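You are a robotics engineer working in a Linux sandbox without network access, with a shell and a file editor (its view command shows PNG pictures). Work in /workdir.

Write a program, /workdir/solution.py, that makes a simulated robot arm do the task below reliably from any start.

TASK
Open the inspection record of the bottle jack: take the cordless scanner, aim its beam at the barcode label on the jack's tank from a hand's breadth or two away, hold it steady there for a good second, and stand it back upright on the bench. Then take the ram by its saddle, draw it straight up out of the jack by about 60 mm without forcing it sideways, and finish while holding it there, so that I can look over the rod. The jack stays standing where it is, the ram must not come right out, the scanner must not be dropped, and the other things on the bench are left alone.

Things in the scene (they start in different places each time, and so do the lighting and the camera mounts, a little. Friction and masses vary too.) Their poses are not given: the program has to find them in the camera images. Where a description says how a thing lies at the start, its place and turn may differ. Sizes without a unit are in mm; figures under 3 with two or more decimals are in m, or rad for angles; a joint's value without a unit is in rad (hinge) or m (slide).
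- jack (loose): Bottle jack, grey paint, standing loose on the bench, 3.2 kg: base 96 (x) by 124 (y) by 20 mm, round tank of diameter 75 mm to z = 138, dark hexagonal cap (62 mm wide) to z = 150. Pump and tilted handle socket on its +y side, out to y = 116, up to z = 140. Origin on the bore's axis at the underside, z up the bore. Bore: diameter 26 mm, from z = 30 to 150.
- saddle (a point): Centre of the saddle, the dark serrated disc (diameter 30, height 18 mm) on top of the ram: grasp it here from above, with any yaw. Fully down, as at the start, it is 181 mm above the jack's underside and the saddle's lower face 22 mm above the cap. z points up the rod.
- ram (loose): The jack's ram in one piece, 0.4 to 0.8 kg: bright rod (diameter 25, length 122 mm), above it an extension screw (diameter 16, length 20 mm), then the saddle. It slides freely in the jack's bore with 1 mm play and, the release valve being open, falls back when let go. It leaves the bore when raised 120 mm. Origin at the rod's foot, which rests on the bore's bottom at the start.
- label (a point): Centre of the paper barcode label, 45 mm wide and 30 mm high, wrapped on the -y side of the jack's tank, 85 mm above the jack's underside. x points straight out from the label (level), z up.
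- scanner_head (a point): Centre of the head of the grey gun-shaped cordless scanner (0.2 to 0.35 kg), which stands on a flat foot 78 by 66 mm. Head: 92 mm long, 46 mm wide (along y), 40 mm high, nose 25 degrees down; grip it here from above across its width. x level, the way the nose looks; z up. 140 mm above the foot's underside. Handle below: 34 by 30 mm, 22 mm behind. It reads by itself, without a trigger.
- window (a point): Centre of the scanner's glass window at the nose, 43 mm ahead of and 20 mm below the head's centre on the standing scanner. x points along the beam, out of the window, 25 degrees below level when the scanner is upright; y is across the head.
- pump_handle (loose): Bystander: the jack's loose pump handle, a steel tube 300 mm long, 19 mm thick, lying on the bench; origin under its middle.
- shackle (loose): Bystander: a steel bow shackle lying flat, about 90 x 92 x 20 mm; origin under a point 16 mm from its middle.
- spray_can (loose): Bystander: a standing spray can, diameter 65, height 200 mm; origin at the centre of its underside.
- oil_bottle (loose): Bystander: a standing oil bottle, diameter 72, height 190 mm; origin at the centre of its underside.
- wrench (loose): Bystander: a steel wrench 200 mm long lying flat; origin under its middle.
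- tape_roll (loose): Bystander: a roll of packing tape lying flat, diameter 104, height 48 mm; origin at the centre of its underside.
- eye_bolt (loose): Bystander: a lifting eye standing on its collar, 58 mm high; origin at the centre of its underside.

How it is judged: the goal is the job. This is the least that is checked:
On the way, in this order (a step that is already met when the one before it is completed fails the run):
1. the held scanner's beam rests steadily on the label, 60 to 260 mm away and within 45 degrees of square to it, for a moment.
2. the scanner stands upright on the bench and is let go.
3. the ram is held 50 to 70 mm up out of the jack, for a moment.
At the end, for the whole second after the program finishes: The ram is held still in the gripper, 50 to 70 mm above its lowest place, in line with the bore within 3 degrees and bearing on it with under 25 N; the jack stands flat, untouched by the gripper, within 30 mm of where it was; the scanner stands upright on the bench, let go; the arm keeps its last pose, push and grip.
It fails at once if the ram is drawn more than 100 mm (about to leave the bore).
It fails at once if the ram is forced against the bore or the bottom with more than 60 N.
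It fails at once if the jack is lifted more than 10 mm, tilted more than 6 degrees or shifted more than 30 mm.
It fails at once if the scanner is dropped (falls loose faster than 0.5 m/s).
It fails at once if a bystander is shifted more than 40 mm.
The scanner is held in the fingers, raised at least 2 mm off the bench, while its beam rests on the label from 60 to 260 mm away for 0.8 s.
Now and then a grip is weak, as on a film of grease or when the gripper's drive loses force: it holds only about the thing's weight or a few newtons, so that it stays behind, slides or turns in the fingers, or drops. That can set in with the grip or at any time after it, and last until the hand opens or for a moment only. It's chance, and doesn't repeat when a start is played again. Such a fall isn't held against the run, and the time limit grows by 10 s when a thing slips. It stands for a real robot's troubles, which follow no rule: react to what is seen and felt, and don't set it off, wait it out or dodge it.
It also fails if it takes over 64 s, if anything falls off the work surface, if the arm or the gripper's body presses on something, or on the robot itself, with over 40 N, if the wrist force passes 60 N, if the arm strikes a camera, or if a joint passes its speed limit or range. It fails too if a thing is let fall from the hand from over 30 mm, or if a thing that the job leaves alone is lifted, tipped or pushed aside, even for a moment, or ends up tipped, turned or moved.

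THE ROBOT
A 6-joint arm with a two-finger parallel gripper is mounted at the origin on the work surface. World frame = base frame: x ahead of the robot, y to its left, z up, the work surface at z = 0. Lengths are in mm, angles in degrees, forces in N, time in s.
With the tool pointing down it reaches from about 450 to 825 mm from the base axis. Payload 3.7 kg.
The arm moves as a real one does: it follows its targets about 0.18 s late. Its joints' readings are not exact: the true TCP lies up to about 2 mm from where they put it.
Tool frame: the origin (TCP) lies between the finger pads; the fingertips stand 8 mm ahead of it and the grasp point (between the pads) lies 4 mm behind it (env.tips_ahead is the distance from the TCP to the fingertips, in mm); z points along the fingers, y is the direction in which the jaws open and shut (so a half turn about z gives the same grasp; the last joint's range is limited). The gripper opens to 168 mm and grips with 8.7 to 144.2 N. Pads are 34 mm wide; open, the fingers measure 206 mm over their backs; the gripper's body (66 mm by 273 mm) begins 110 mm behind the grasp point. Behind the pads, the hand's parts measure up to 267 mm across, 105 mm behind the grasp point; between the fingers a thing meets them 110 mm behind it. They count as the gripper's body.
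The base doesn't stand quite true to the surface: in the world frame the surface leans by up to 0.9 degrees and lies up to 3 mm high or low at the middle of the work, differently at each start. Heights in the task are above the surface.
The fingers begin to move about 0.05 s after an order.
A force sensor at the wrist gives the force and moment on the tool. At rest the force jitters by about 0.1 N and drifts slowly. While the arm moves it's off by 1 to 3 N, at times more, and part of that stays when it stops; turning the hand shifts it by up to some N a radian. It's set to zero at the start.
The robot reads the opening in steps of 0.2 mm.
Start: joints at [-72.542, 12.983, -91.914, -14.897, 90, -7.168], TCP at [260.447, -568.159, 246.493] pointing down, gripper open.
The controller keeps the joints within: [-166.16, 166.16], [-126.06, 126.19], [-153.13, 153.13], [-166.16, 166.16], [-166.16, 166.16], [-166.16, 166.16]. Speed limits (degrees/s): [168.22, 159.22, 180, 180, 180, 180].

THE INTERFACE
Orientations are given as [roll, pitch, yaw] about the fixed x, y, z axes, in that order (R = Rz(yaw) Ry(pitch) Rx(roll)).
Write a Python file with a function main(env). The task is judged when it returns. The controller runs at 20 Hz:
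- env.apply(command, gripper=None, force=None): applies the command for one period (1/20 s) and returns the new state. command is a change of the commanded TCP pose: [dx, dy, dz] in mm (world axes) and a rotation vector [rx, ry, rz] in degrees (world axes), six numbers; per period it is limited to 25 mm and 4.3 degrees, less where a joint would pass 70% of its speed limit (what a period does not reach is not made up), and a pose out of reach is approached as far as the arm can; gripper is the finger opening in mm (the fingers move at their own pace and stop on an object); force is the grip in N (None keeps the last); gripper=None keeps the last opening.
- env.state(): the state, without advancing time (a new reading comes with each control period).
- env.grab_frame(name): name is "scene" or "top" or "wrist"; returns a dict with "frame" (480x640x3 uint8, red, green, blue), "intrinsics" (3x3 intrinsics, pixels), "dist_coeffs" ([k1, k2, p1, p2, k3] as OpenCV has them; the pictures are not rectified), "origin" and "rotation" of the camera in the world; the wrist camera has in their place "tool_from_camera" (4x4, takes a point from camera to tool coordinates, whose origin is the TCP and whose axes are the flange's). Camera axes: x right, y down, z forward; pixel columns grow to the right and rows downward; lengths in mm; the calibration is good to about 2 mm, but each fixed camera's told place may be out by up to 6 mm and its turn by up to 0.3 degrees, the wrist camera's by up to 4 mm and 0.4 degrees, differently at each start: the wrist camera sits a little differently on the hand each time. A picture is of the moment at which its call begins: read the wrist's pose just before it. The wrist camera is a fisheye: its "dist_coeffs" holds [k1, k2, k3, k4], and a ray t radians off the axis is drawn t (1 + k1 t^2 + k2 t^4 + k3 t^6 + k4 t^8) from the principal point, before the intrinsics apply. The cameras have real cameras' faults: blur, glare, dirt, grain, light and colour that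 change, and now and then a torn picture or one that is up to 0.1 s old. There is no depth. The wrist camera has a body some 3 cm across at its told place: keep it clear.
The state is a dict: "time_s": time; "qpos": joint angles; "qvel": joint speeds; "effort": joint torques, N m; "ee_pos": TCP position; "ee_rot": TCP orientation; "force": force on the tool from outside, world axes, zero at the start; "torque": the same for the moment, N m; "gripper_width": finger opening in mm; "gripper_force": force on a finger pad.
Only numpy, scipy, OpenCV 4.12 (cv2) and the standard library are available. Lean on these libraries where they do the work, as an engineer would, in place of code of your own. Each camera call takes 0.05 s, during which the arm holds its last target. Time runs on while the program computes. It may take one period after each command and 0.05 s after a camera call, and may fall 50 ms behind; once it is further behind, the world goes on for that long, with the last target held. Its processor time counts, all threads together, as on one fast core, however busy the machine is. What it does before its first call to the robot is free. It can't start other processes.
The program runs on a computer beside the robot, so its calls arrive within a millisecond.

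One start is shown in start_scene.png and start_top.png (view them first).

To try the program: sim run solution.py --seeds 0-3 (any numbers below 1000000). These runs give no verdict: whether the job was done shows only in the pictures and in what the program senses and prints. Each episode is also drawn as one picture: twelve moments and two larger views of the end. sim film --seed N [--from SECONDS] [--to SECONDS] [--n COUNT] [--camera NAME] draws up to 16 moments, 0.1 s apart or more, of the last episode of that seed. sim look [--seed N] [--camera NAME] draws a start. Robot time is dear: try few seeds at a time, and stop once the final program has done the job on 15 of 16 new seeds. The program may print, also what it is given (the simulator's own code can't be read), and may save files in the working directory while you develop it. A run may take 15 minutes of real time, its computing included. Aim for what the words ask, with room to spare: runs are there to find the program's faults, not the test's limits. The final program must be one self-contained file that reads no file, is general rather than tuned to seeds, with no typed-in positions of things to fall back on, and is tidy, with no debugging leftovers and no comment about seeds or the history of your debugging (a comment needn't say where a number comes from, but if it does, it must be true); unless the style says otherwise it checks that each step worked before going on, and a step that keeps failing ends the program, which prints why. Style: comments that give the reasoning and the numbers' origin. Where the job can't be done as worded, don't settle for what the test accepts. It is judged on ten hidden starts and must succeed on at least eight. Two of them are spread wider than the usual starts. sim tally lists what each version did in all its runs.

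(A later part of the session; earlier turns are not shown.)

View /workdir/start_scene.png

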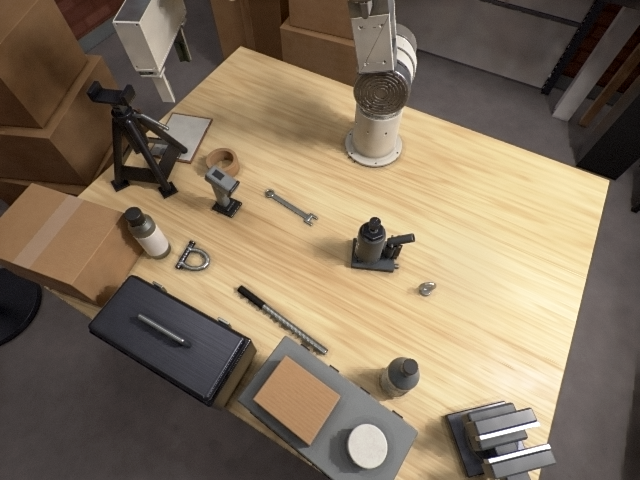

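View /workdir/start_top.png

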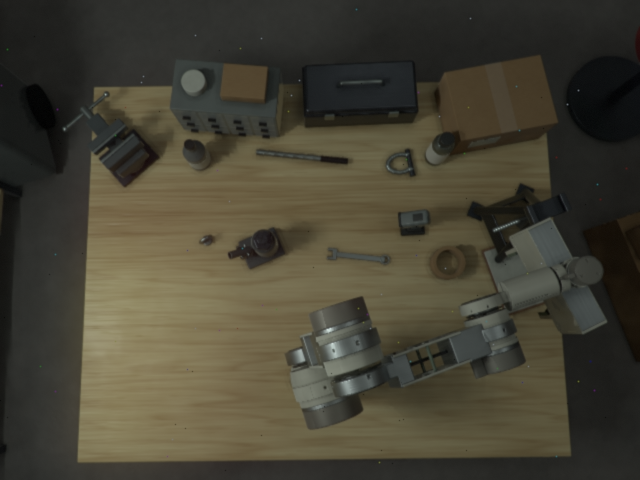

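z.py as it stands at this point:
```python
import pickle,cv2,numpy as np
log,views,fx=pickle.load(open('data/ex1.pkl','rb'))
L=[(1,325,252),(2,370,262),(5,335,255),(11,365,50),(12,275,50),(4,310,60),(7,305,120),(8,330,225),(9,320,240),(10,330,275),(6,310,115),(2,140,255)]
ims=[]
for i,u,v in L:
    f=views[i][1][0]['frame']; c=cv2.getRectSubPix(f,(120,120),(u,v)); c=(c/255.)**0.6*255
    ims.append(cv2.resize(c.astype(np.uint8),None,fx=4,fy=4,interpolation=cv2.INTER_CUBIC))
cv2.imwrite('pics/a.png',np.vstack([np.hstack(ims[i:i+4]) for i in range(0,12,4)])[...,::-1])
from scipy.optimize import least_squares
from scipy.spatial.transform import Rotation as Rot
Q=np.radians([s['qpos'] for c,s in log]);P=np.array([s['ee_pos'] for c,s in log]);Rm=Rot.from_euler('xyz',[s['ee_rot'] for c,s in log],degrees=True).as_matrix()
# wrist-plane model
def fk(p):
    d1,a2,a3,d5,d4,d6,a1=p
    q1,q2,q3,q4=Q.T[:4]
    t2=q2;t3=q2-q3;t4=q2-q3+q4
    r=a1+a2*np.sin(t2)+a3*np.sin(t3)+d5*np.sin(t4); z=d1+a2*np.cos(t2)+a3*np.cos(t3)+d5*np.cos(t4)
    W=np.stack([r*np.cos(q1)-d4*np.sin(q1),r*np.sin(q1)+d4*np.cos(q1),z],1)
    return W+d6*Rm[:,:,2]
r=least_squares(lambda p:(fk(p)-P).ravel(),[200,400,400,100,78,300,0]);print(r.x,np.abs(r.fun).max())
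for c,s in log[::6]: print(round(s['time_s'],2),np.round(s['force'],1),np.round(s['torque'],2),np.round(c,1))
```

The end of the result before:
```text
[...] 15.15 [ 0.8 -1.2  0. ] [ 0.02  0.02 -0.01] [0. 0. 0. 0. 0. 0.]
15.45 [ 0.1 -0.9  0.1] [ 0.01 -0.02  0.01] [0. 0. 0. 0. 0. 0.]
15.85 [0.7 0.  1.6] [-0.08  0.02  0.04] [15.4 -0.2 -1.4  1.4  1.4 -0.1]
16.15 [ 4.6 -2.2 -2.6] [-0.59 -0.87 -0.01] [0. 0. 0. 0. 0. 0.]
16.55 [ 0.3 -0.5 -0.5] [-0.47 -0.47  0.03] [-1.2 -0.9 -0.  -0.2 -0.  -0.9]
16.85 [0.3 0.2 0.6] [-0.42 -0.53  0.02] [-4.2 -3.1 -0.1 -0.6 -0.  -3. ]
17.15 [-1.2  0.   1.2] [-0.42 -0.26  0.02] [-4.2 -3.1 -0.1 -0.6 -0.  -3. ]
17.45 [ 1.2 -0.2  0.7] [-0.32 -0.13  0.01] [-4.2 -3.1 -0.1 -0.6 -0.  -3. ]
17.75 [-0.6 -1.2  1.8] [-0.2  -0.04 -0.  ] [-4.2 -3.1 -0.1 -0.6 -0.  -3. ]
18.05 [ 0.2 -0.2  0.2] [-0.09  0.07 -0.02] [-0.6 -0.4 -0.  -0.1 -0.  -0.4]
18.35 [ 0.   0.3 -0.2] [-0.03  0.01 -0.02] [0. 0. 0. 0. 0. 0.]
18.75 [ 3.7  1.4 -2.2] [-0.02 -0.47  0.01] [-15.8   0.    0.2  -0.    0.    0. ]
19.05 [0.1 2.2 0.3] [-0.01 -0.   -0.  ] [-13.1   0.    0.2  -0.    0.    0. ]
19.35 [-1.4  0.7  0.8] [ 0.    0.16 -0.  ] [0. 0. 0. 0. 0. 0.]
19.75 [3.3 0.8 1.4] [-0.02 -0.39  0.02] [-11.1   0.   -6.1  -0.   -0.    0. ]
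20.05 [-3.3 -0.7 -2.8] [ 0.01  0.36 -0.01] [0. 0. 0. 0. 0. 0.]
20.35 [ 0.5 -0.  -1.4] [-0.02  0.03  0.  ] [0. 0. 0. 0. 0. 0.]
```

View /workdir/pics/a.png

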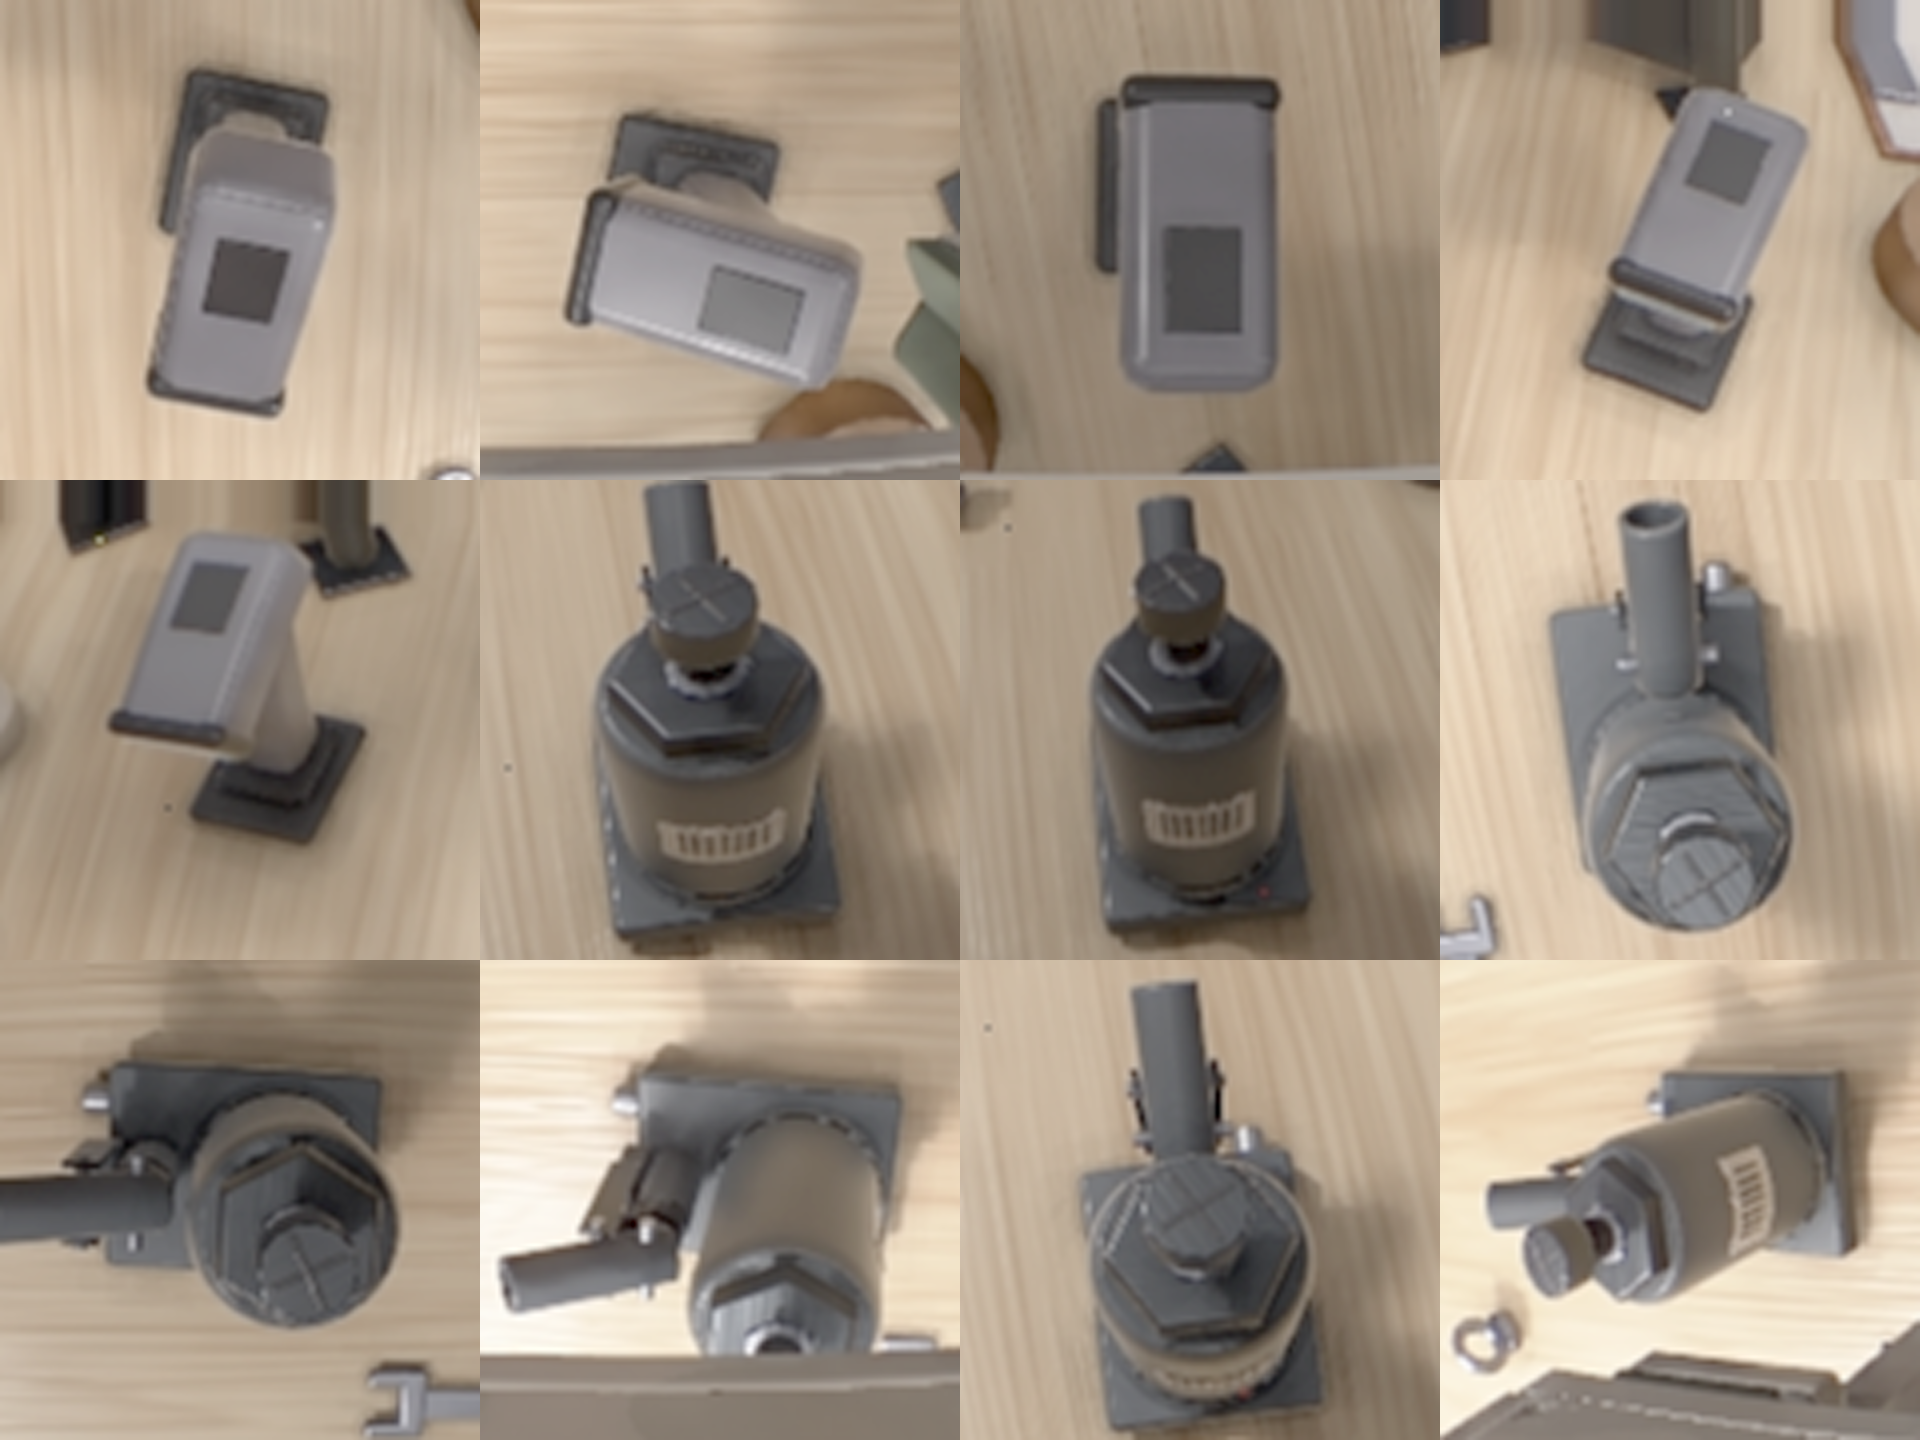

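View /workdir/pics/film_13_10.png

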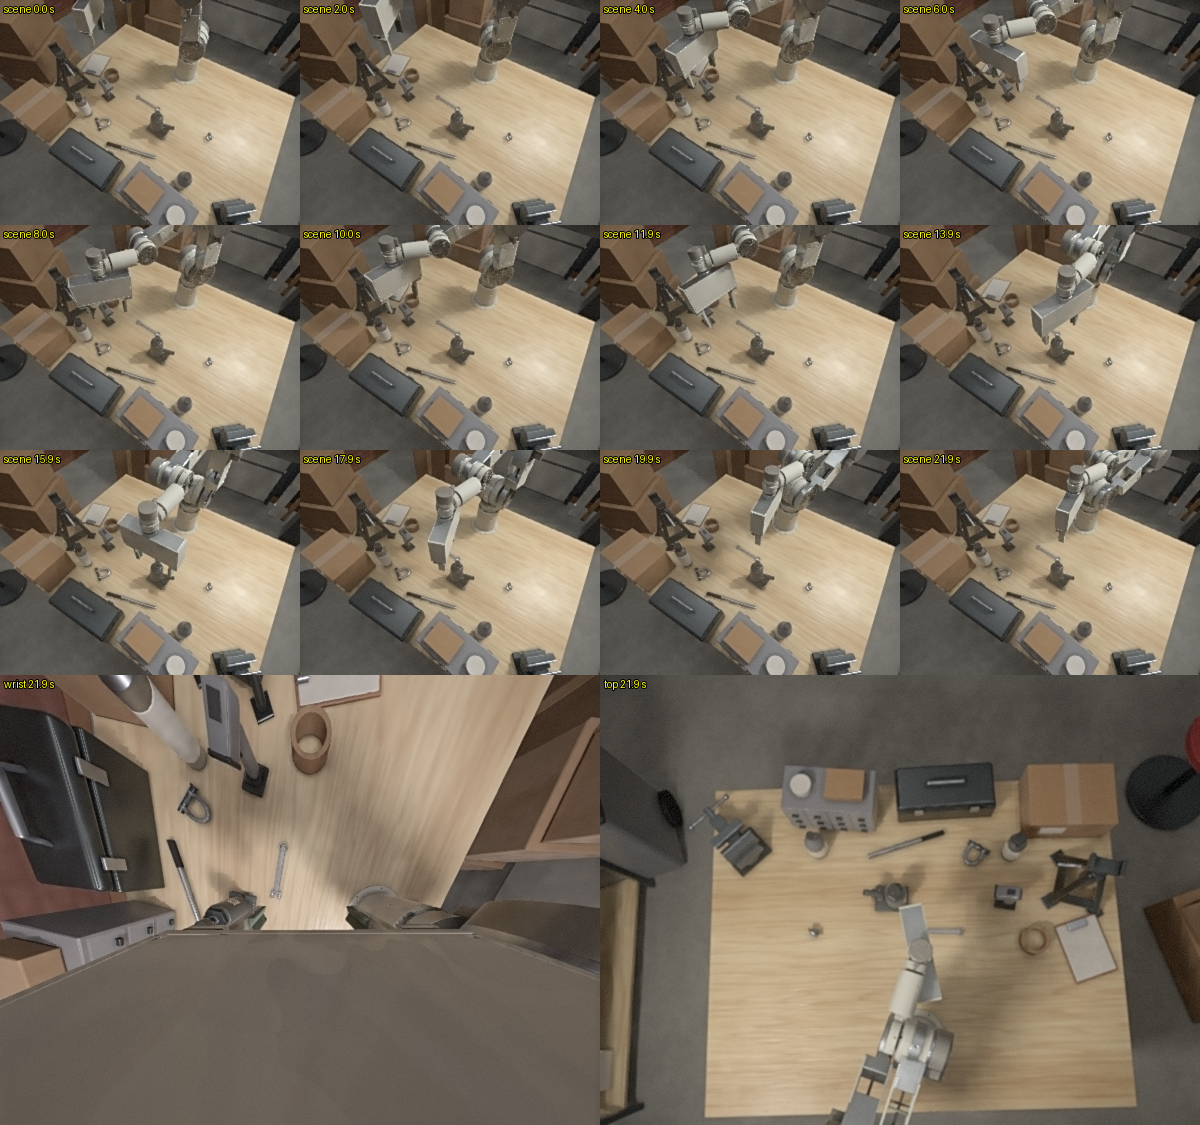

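```bash
cd /workdir; cat > vis.py <<'E'
import itertools

import cv2
import numpy as np
from scipy.spatial.transform import Rotation

cv2.setNumThreads(1)

# ---------------------------------------------------------------- geometry

def rot(axis, degrees):
    return Rotation.from_euler(axis, degrees, degrees=True).as_matrix()


def frame(R=np.eye(3), p=(0, 0, 0)):
    T = np.eye(4)
    T[:3, :3], T[:3, 3] = R, p
    return T


def nudge(v):
    """Transform from a shift (mm) and a rotation vector (degrees)."""
    return frame(cv2.Rodrigues(np.radians(v[3:6]))[0], v[:3])


def carry(T, points):
    return points @ T[:3, :3].T + T[:3, 3]


def box(size, centre, radius=0.0):
    corners = np.array(list(itertools.product((-1, 1), repeat=3)), float)
    if not radius:
        return corners * size / 2 + centre
    fan = np.array([d for d in itertools.product((0, 1), repeat=3) if any(d)], float)
    fan *= radius / np.linalg.norm(fan, axis=1, keepdims=True)
    return (corners[:, None] * (np.array(size) / 2 - radius + fan)).reshape(-1, 3) + centre


def cylinder(radius, z0, z1, sides=24, y=0.0):
    a = np.arange(sides) * 2 * np.pi / sides
    return np.array([[radius * np.cos(t), y + radius * np.sin(t), z] for z in (z0, z1) for t in a])


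def scanner_model(foot_x=-15, foot_h=8, rad=8, hl=92, hx=0, bez_x=43, bez_w=48, bez_h=42, disp_x=-15, disp_l=32, disp_w=24, hand_x=-22, hz=140):
    head = frame(rot("y", 25), (0, 0, hz))
    return dict(parts=[box((78, 66, foot_h), (foot_x, 0, foot_h / 2)),
                       box((34, 30, 120), (hand_x, 0, 70), 10),
                       carry(head, box((hl, 46, 40), (hx, 0, 0), rad)),
                       carry(head, box((8, bez_w, bez_h), (bez_x, 0, 0), 3))],
                patches=[carry(head, box((disp_l, disp_w, 0), (disp_x, 0, 20.3)))])


def jack_model(base_y=16, base_h=20, sh=132, shr=32, sock_y=110, sock_z=128, sock_a=25, sock_r=12, tr=37.5):
    socket = frame(rot("x", sock_a - 90), (0, sock_y, sock_z))
    return dict(parts=[box((96, 124, base_h), (0, base_y, base_h / 2)),
                       np.vstack([cylinder(tr, 20, sh), cylinder(shr, sh, 138)]),
                       cylinder(29, 138, 150),
                       cylinder(8, 150, 172, 8),
                       cylinder(15, 172, 190),
                       carry(socket, cylinder(sock_r, -70, 0, 12)),
                       cylinder(14, 20, 95, 8, y=60)],
                patches=[], vague=(2, 3, 6))


def hand_parts(opening):
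    parts = [box((76, 290, 60), (0, 0, -134))]
    for side in (-1, 1):
        parts.append(np.vstack([box((38, 22, 0), (0, side * (opening / 2 + 9), 9)),
                                box((44, 44, 0), (0, side * (opening / 2 + 20), -105))]))
    return parts


def inside(polygon, points):
    edge = np.roll(polygon, -1, 0) - polygon
    cross = edge[:, 0] * (points[:, None, 1] - polygon[:, 1]) - edge[:, 1] * (points[:, None, 0] - polygon[:, 0])
    return (cross > 0).all(1)


def outline(model, cam_from_thing, screens=(), spacing=4.0):
    """Points on the model's outline as a camera sees it.

    Returns the points, a second point 1 mm further along the outline, and
    whether each lies on a dark surface patch rather than on the silhouette.
    """
    def flat(p):
        return p[:, :2] / np.maximum(p[:, 2:], 1.0)

    def hull(p):
        return cv2.convexHull((1000 * flat(p)).astype(np.float32), returnPoints=False).ravel()

    shapes = model["parts"] + model["patches"]
    rims = [s[hull(carry(cam_from_thing, s))] for s in shapes]
    solid = [flat(carry(cam_from_thing, r)) for r in rims[:len(model["parts"])]]
    screens = [flat(s[hull(s)]) for s in screens]
    points, ahead, patch = [], [], []
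    for i, rim in enumerate(rims):
        if i in model.get("vague", ()):
            continue
        step = np.roll(rim, -1, 0) - rim
        length = np.linalg.norm(step, axis=1) + 1e-9
        end = np.cumsum(length)
        s = np.arange(spacing / 2, end[-1], spacing)
        k = np.searchsorted(end, s)
        along = step[k] / length[k, None]
        p = rim[k] + along * (s - end[k] + length[k])[:, None]
        seen = flat(carry(cam_from_thing, p))
        keep = np.ones(len(p), bool)
        is_patch = i >= len(solid)
        for polygon in screens + ([] if is_patch else solid[:i] + solid[i + 1:]):
            keep &= ~inside(polygon, seen)
        points.append(p[keep])
        ahead.append((p + along)[keep])
        patch.append(np.full(keep.sum(), is_patch))
    return np.vstack(points), np.vstack(ahead), np.concatenate(patch)


def sample(image, uv):
    uv = uv.astype(np.float32)
    return cv2.remap(image, uv, None, cv2.INTER_LINEAR, borderMode=cv2.BORDER_REPLICATE)


class View:
    def __init__(self, shot, tool=None, opening=0.0):
        self.K, self.dist = np.array(shot["intrinsics"]), np.array(shot["dist_coeffs"])
        self.tool = tool
        self.on_wrist = tool is not None
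        if self.on_wrist:
            self.mount = np.array(shot["tool_from_camera"])
            self.pose = tool @ self.mount
            self.screens = [carry(np.linalg.inv(self.mount), p) for p in hand_parts(opening)]
        else:
            self.pose = frame(rot("xyz", shot["rotation"]), shot["origin"])
            self.screens = []
        self.raw = shot["frame"]
        rgb = cv2.GaussianBlur(shot["frame"].astype(np.float32), (0, 0), 0.7)
        x, y = np.meshgrid(np.linspace(300, 700, 20), np.linspace(-400, 400, 30))
        uv = self.pixels(carry(np.linalg.inv(self.pose), np.stack([x, y, 0 * x], -1).reshape(-1, 3)))
        uv = uv[(uv > 0).all(1) & (uv < (640, 300 if self.on_wrist else 480)).all(1)]
        self.rgb = rgb / np.median(sample(rgb, uv[None])[0], axis=0).astype(np.float32)
        self.wood = self.rgb[..., 0] - 0.5 * self.rgb[..., 2]
        self.grey = np.ascontiguousarray(self.rgb[..., 1])

    def pixels(self, p):
        r = np.hypot(p[..., 0], p[..., 1]) + 1e-9
        if self.on_wrist:
            t = np.minimum(np.arctan2(r, p[..., 2]), 1.6)
            scale = t * np.polyval(np.r_[self.dist[3::-1], 1], t * t) / r
            xy = p[..., :2] * scale[..., None]
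        else:
            k1, k2, p1, p2, k3 = self.dist
            xy = p[..., :2] / p[..., 2:]
            if self.dist.any():
                x, y = xy[..., 0], xy[..., 1]
                s = x * x + y * y
                radial = 1 + s * (k1 + s * (k2 + s * k3))
                xy = np.stack([x * radial + 2 * p1 * x * y + p2 * (s + 2 * x * x),
                               y * radial + 2 * p2 * x * y + p1 * (s + 2 * y * y)], -1)
        return xy * np.diag(self.K)[:2] + self.K[:2, 2]

    def normals(self, cam_from_thing, points, ahead):
        uv = self.pixels(carry(cam_from_thing, points))
        t = self.pixels(carry(cam_from_thing, ahead)) - uv
        t /= np.linalg.norm(t, axis=1, keepdims=True) + 1e-9
        return uv, np.stack([t[:, 1], -t[:, 0]], 1)

    def edges(self, uv, normal, patch, reach):
        """Offset (px) along each outward normal to the best dark-to-light step, and its weight."""
        s = np.arange(-reach - 1, reach + 1.01, 0.5)
        line = uv[:, None] + s[:, None] * normal[:, None]
        profile = np.where(patch[:, None], sample(self.grey, line), sample(self.wood, line))
        slope = (profile[:, 2:] - profile[:, :-2]) / (np.abs(profile).mean(1, keepdims=True) + 0.1)
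        s = s[1:-1]
        k = 1 + np.argmax((slope * np.exp(-0.5 * (s / reach) ** 2))[:, 1:-1], 1)
        a, b, c = (slope[np.arange(len(k)), k + d] for d in (-1, 0, 1))
        offset = s[k] + 0.5 * np.clip((c - a) / np.maximum(2 * (2 * b - a - c), 1e-6), -1, 1)
        in_picture = (uv > 3).all(1) & (uv < (636, 476)).all(1)
        return offset, np.clip((b - 0.04) / 0.2, 0, 1) * in_picture


def fit(view, model, cam_from_thing, mean, cov, reaches=(8, 5, 3, 2, 2)):
    """Iterated Kalman update of the parameters that cam_from_thing(x) depends on."""
    x, info = mean.copy(), np.linalg.inv(cov)
    for reach in reaches:
        T = cam_from_thing(x)
        points, ahead, patch = outline(model, T, view.screens)
        if len(points) < 12:
            return mean, cov, 0.0
        uv, normal = view.normals(T, points, ahead)
        offset, strength = view.edges(uv, normal, patch, reach)
        J = np.stack([((view.pixels(carry(cam_from_thing(x + 0.01 * e), points)) - uv) * normal).sum(1)
                      for e in np.eye(len(x))], 1) / 0.01
        step = np.zeros(len(x))
        for scale in (reach, reach / 2, reach / 4):
            w = strength / (1 + ((offset - J @ step) / scale) ** 2)
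            H = info + J.T @ (w[:, None] * J)
            step = np.linalg.solve(H, J.T @ (w * offset) + info @ (mean - x))
        x += step
    return x, np.linalg.inv(H), float(np.mean(strength * (np.abs(offset - J @ step) < 1.2)))
E
cat > dv2.py <<'E'
from vis import *
import pickle
def tool(s): return frame(rot('xyz',s['ee_rot']),s['ee_pos'])
def tile(view,model,T,size=120,z=4):
    p,a,pa=outline(model,T,view.screens); uv=view.pixels(carry(T,p))
    c=np.round(view.pixels(carry(T,np.array([[0,0,90.]])))[0])
    im=cv2.getRectSubPix(view.raw,(size+1,size+1),tuple(c)); im=((im/255.)**0.6*255).astype(np.uint8)
    im=cv2.resize(im,None,fx=z,fy=z,interpolation=cv2.INTER_CUBIC)
    for q in (uv-c+size/2+0.5)*z-0.5: cv2.circle(im,(int(q[0]*4),int(q[1]*4)),4,(255,0,0),-1,cv2.LINE_AA,2)
    return im
def grid(ims,n,fn='pics/a.png'):
    while len(ims)%n: ims.append(ims[0]*0)
    cv2.imwrite(fn,np.vstack([np.hstack(ims[i:i+n]) for i in range(0,len(ims),n)])[...,::-1])
E
cat > cal.py <<'E'
from dv2 import *
from scipy.optimize import least_squares
import inspect
log,views,fx=pickle.load(open('data/ex1.pkl','rb'))
V=[View(f[0],tool(s),168) for s,f in views]
use=[(0,i) for i in (0,1,2,5,11,12)]+[(1,i) for i in (2,4,6,7,8,9,10,11)]
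mk=[scanner_model,jack_model]
dims=[{k:float(v.default) for k,v in inspect.signature(m).parameters.items()} for m in mk]
keys=[(o,k) for o in (0,1) for k in dims[o]]
x0=np.r_[np.zeros(9),478,-330,82,497,68,-3,[dims[o][k] for o,k in keys],np.zeros(3*len(V))]
sig=np.r_[[2.5]*3,[.25]*3,2,.5,.5,[30]*6,[(0.5 if k in('hz','tr') else 6) for o,k in keys],[0.5]*(3*len(V))]
def T(x,o,i):
    bench=nudge(np.r_[500,0,x[6],x[7],x[8],0])@frame(p=(-500,0,0)); q=x[9+3*o:12+3*o]; n=15+len(keys)+3*i
    return np.linalg.inv(frame(p=x[n:n+3])@V[i].pose@nudge(x[:6]))@bench@frame(rot('z',q[2]),(q[0],q[1],0))
def models(x): return [mk[o](**{k:x[15+j] for j,(oo,k) in enumerate(keys) if oo==o}) for o in (0,1)]
x=x0.copy()
for reach in (8,8,6,5,4,3,3,2,2,2):
    M=models(x); Js=[];rs=[];ws=[]
    dM=[models(x+0.01*e) if 15<=j<15+len(keys) else None for j,e in enumerate(np.eye(len(x)))]
    for o,i in use:
        v=V[i];t=T(x,o,i); p,a,pa=outline(M[o],t,v.screens,2.5); uv,n=v.normals(t,p,a); off,w=v.edges(uv,n,pa,reach)
        # barycentric tie of each outline point to a pair of vertices
        A=np.vstack(M[o]['parts']+M[o]['patches']); d=a-p
        rel=A[None]-p[:,None]; al=(rel*d[:,None]).sum(2); on=np.linalg.norm(rel-al[...,None]*d[:,None],axis=2)<1e-5
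        i1=np.argmin(np.where(on&(al>0),al,1e9),1); i0=np.argmax(np.where(on&(al<=0),al,-1e9),1); k=np.arange(len(p))
        f=(-al[k,i0]/(al[k,i1]-al[k,i0]))[:,None]
        J=np.zeros((len(p),len(x)))
        for j,e in enumerate(np.eye(len(x))):
            if dM[j]: B=np.vstack(dM[j][o]['parts']+dM[j][o]['patches']); q=carry(t,B[i0]*(1-f)+B[i1]*f)
            else: q=carry(T(x+.01*e,o,i),p)
            J[:,j]=((v.pixels(q)-uv)*n).sum(1)/.01
        Js.append(J);rs.append(off);ws.append(w)
    J=np.vstack(Js);r=np.concatenate(rs);w0=np.concatenate(ws);st=0*x
    for sc in (reach,reach/2,reach/4):
        w=w0/(1+((r-J@st)/sc)**2); H=np.diag(sig**-2.)+J.T@(w[:,None]*J); st=np.linalg.solve(H,J.T@(w*r)+(x0-x)/sig**2)
    x+=st
np.set_printoptions(precision=2,suppress=True)
sd=np.sqrt(np.diag(np.linalg.inv(H)))
print(x[:15],sd[:15]);print({k:(round(x[15+j],1),round(sd[15+j],1)) for j,(o,k) in enumerate(keys)});print(x[15+len(keys):].reshape(-1,3), np.median(abs(r)))
M=models(x); grid([tile(V[i],M[o],T(x,o,i)) for o,i in use],4)
E
python3 cal.py | sed 's/np.float64//g'
```

View /workdir/pics/a.png

```text
[   1.31   -1.21    0.19    0.19    0.09    0.26    1.62   -0.16    0.8
  482.98 -335.21   78.84  497.63   58.99   -3.3 ] [0.35 0.67 1.26 0.08 0.04 0.06 1.22 0.15 0.05 0.45 1.81 0.19 0.28 0.49
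 0.1 ]
{'foot_x': ((-7.1), (1.9)), 'foot_h': ((3.3), (1.1)), 'rad': ((10.0), (0.5)), 'hl': ((92.3), (2.3)), 'hx': ((7.2), (2.0)), 'bez_x': ((47.4), (1.8)), 'bez_w': ((46.5), (0.5)), 'bez_h': ((43.7), (1.7)), 'disp_x': ((-8.1), (1.8)), 'disp_l': ((30.1), (0.3)), 'disp_w': ((21.9), (0.3)), 'hand_x': ((-14.7), (1.9)), 'hz': ((139.5), (0.5)), 'base_y': ((18.8), (0.5)), 'base_h': ((14.4), (0.8)), 'sh': ((130.5), (1.0)), 'shr': ((34.8), (3.6)), 'sock_y': ((109.5), (0.6)), 'sock_z': ((130.7), (1.3)), 'sock_a': ((28.4), (2.5)), 'sock_r': ((11.8), (0.1)), 'tr': ((36.6), (0.2))}
[[ 0.38 -0.34  0.  ]
 [-0.39 -0.4   0.17]
 [ 0.23 -0.62  0.24]
 [ 0.    0.    0.  ]
 [-0.04 -0.23 -0.14]
 [ 0.16 -0.32  0.15]
 [ 0.05 -0.39  0.35]
 [-0.   -0.33 -0.2 ]
 [-0.31  0.79  0.09]
 [ 0.03  0.47  0.25]
 [ 0.32  0.54 -0.16]
 [-0.09  0.48 -0.77]
 [-0.34  0.35 -0.1 ]
 [ 0.    0.    0.  ]] 0.26482638716697693
```

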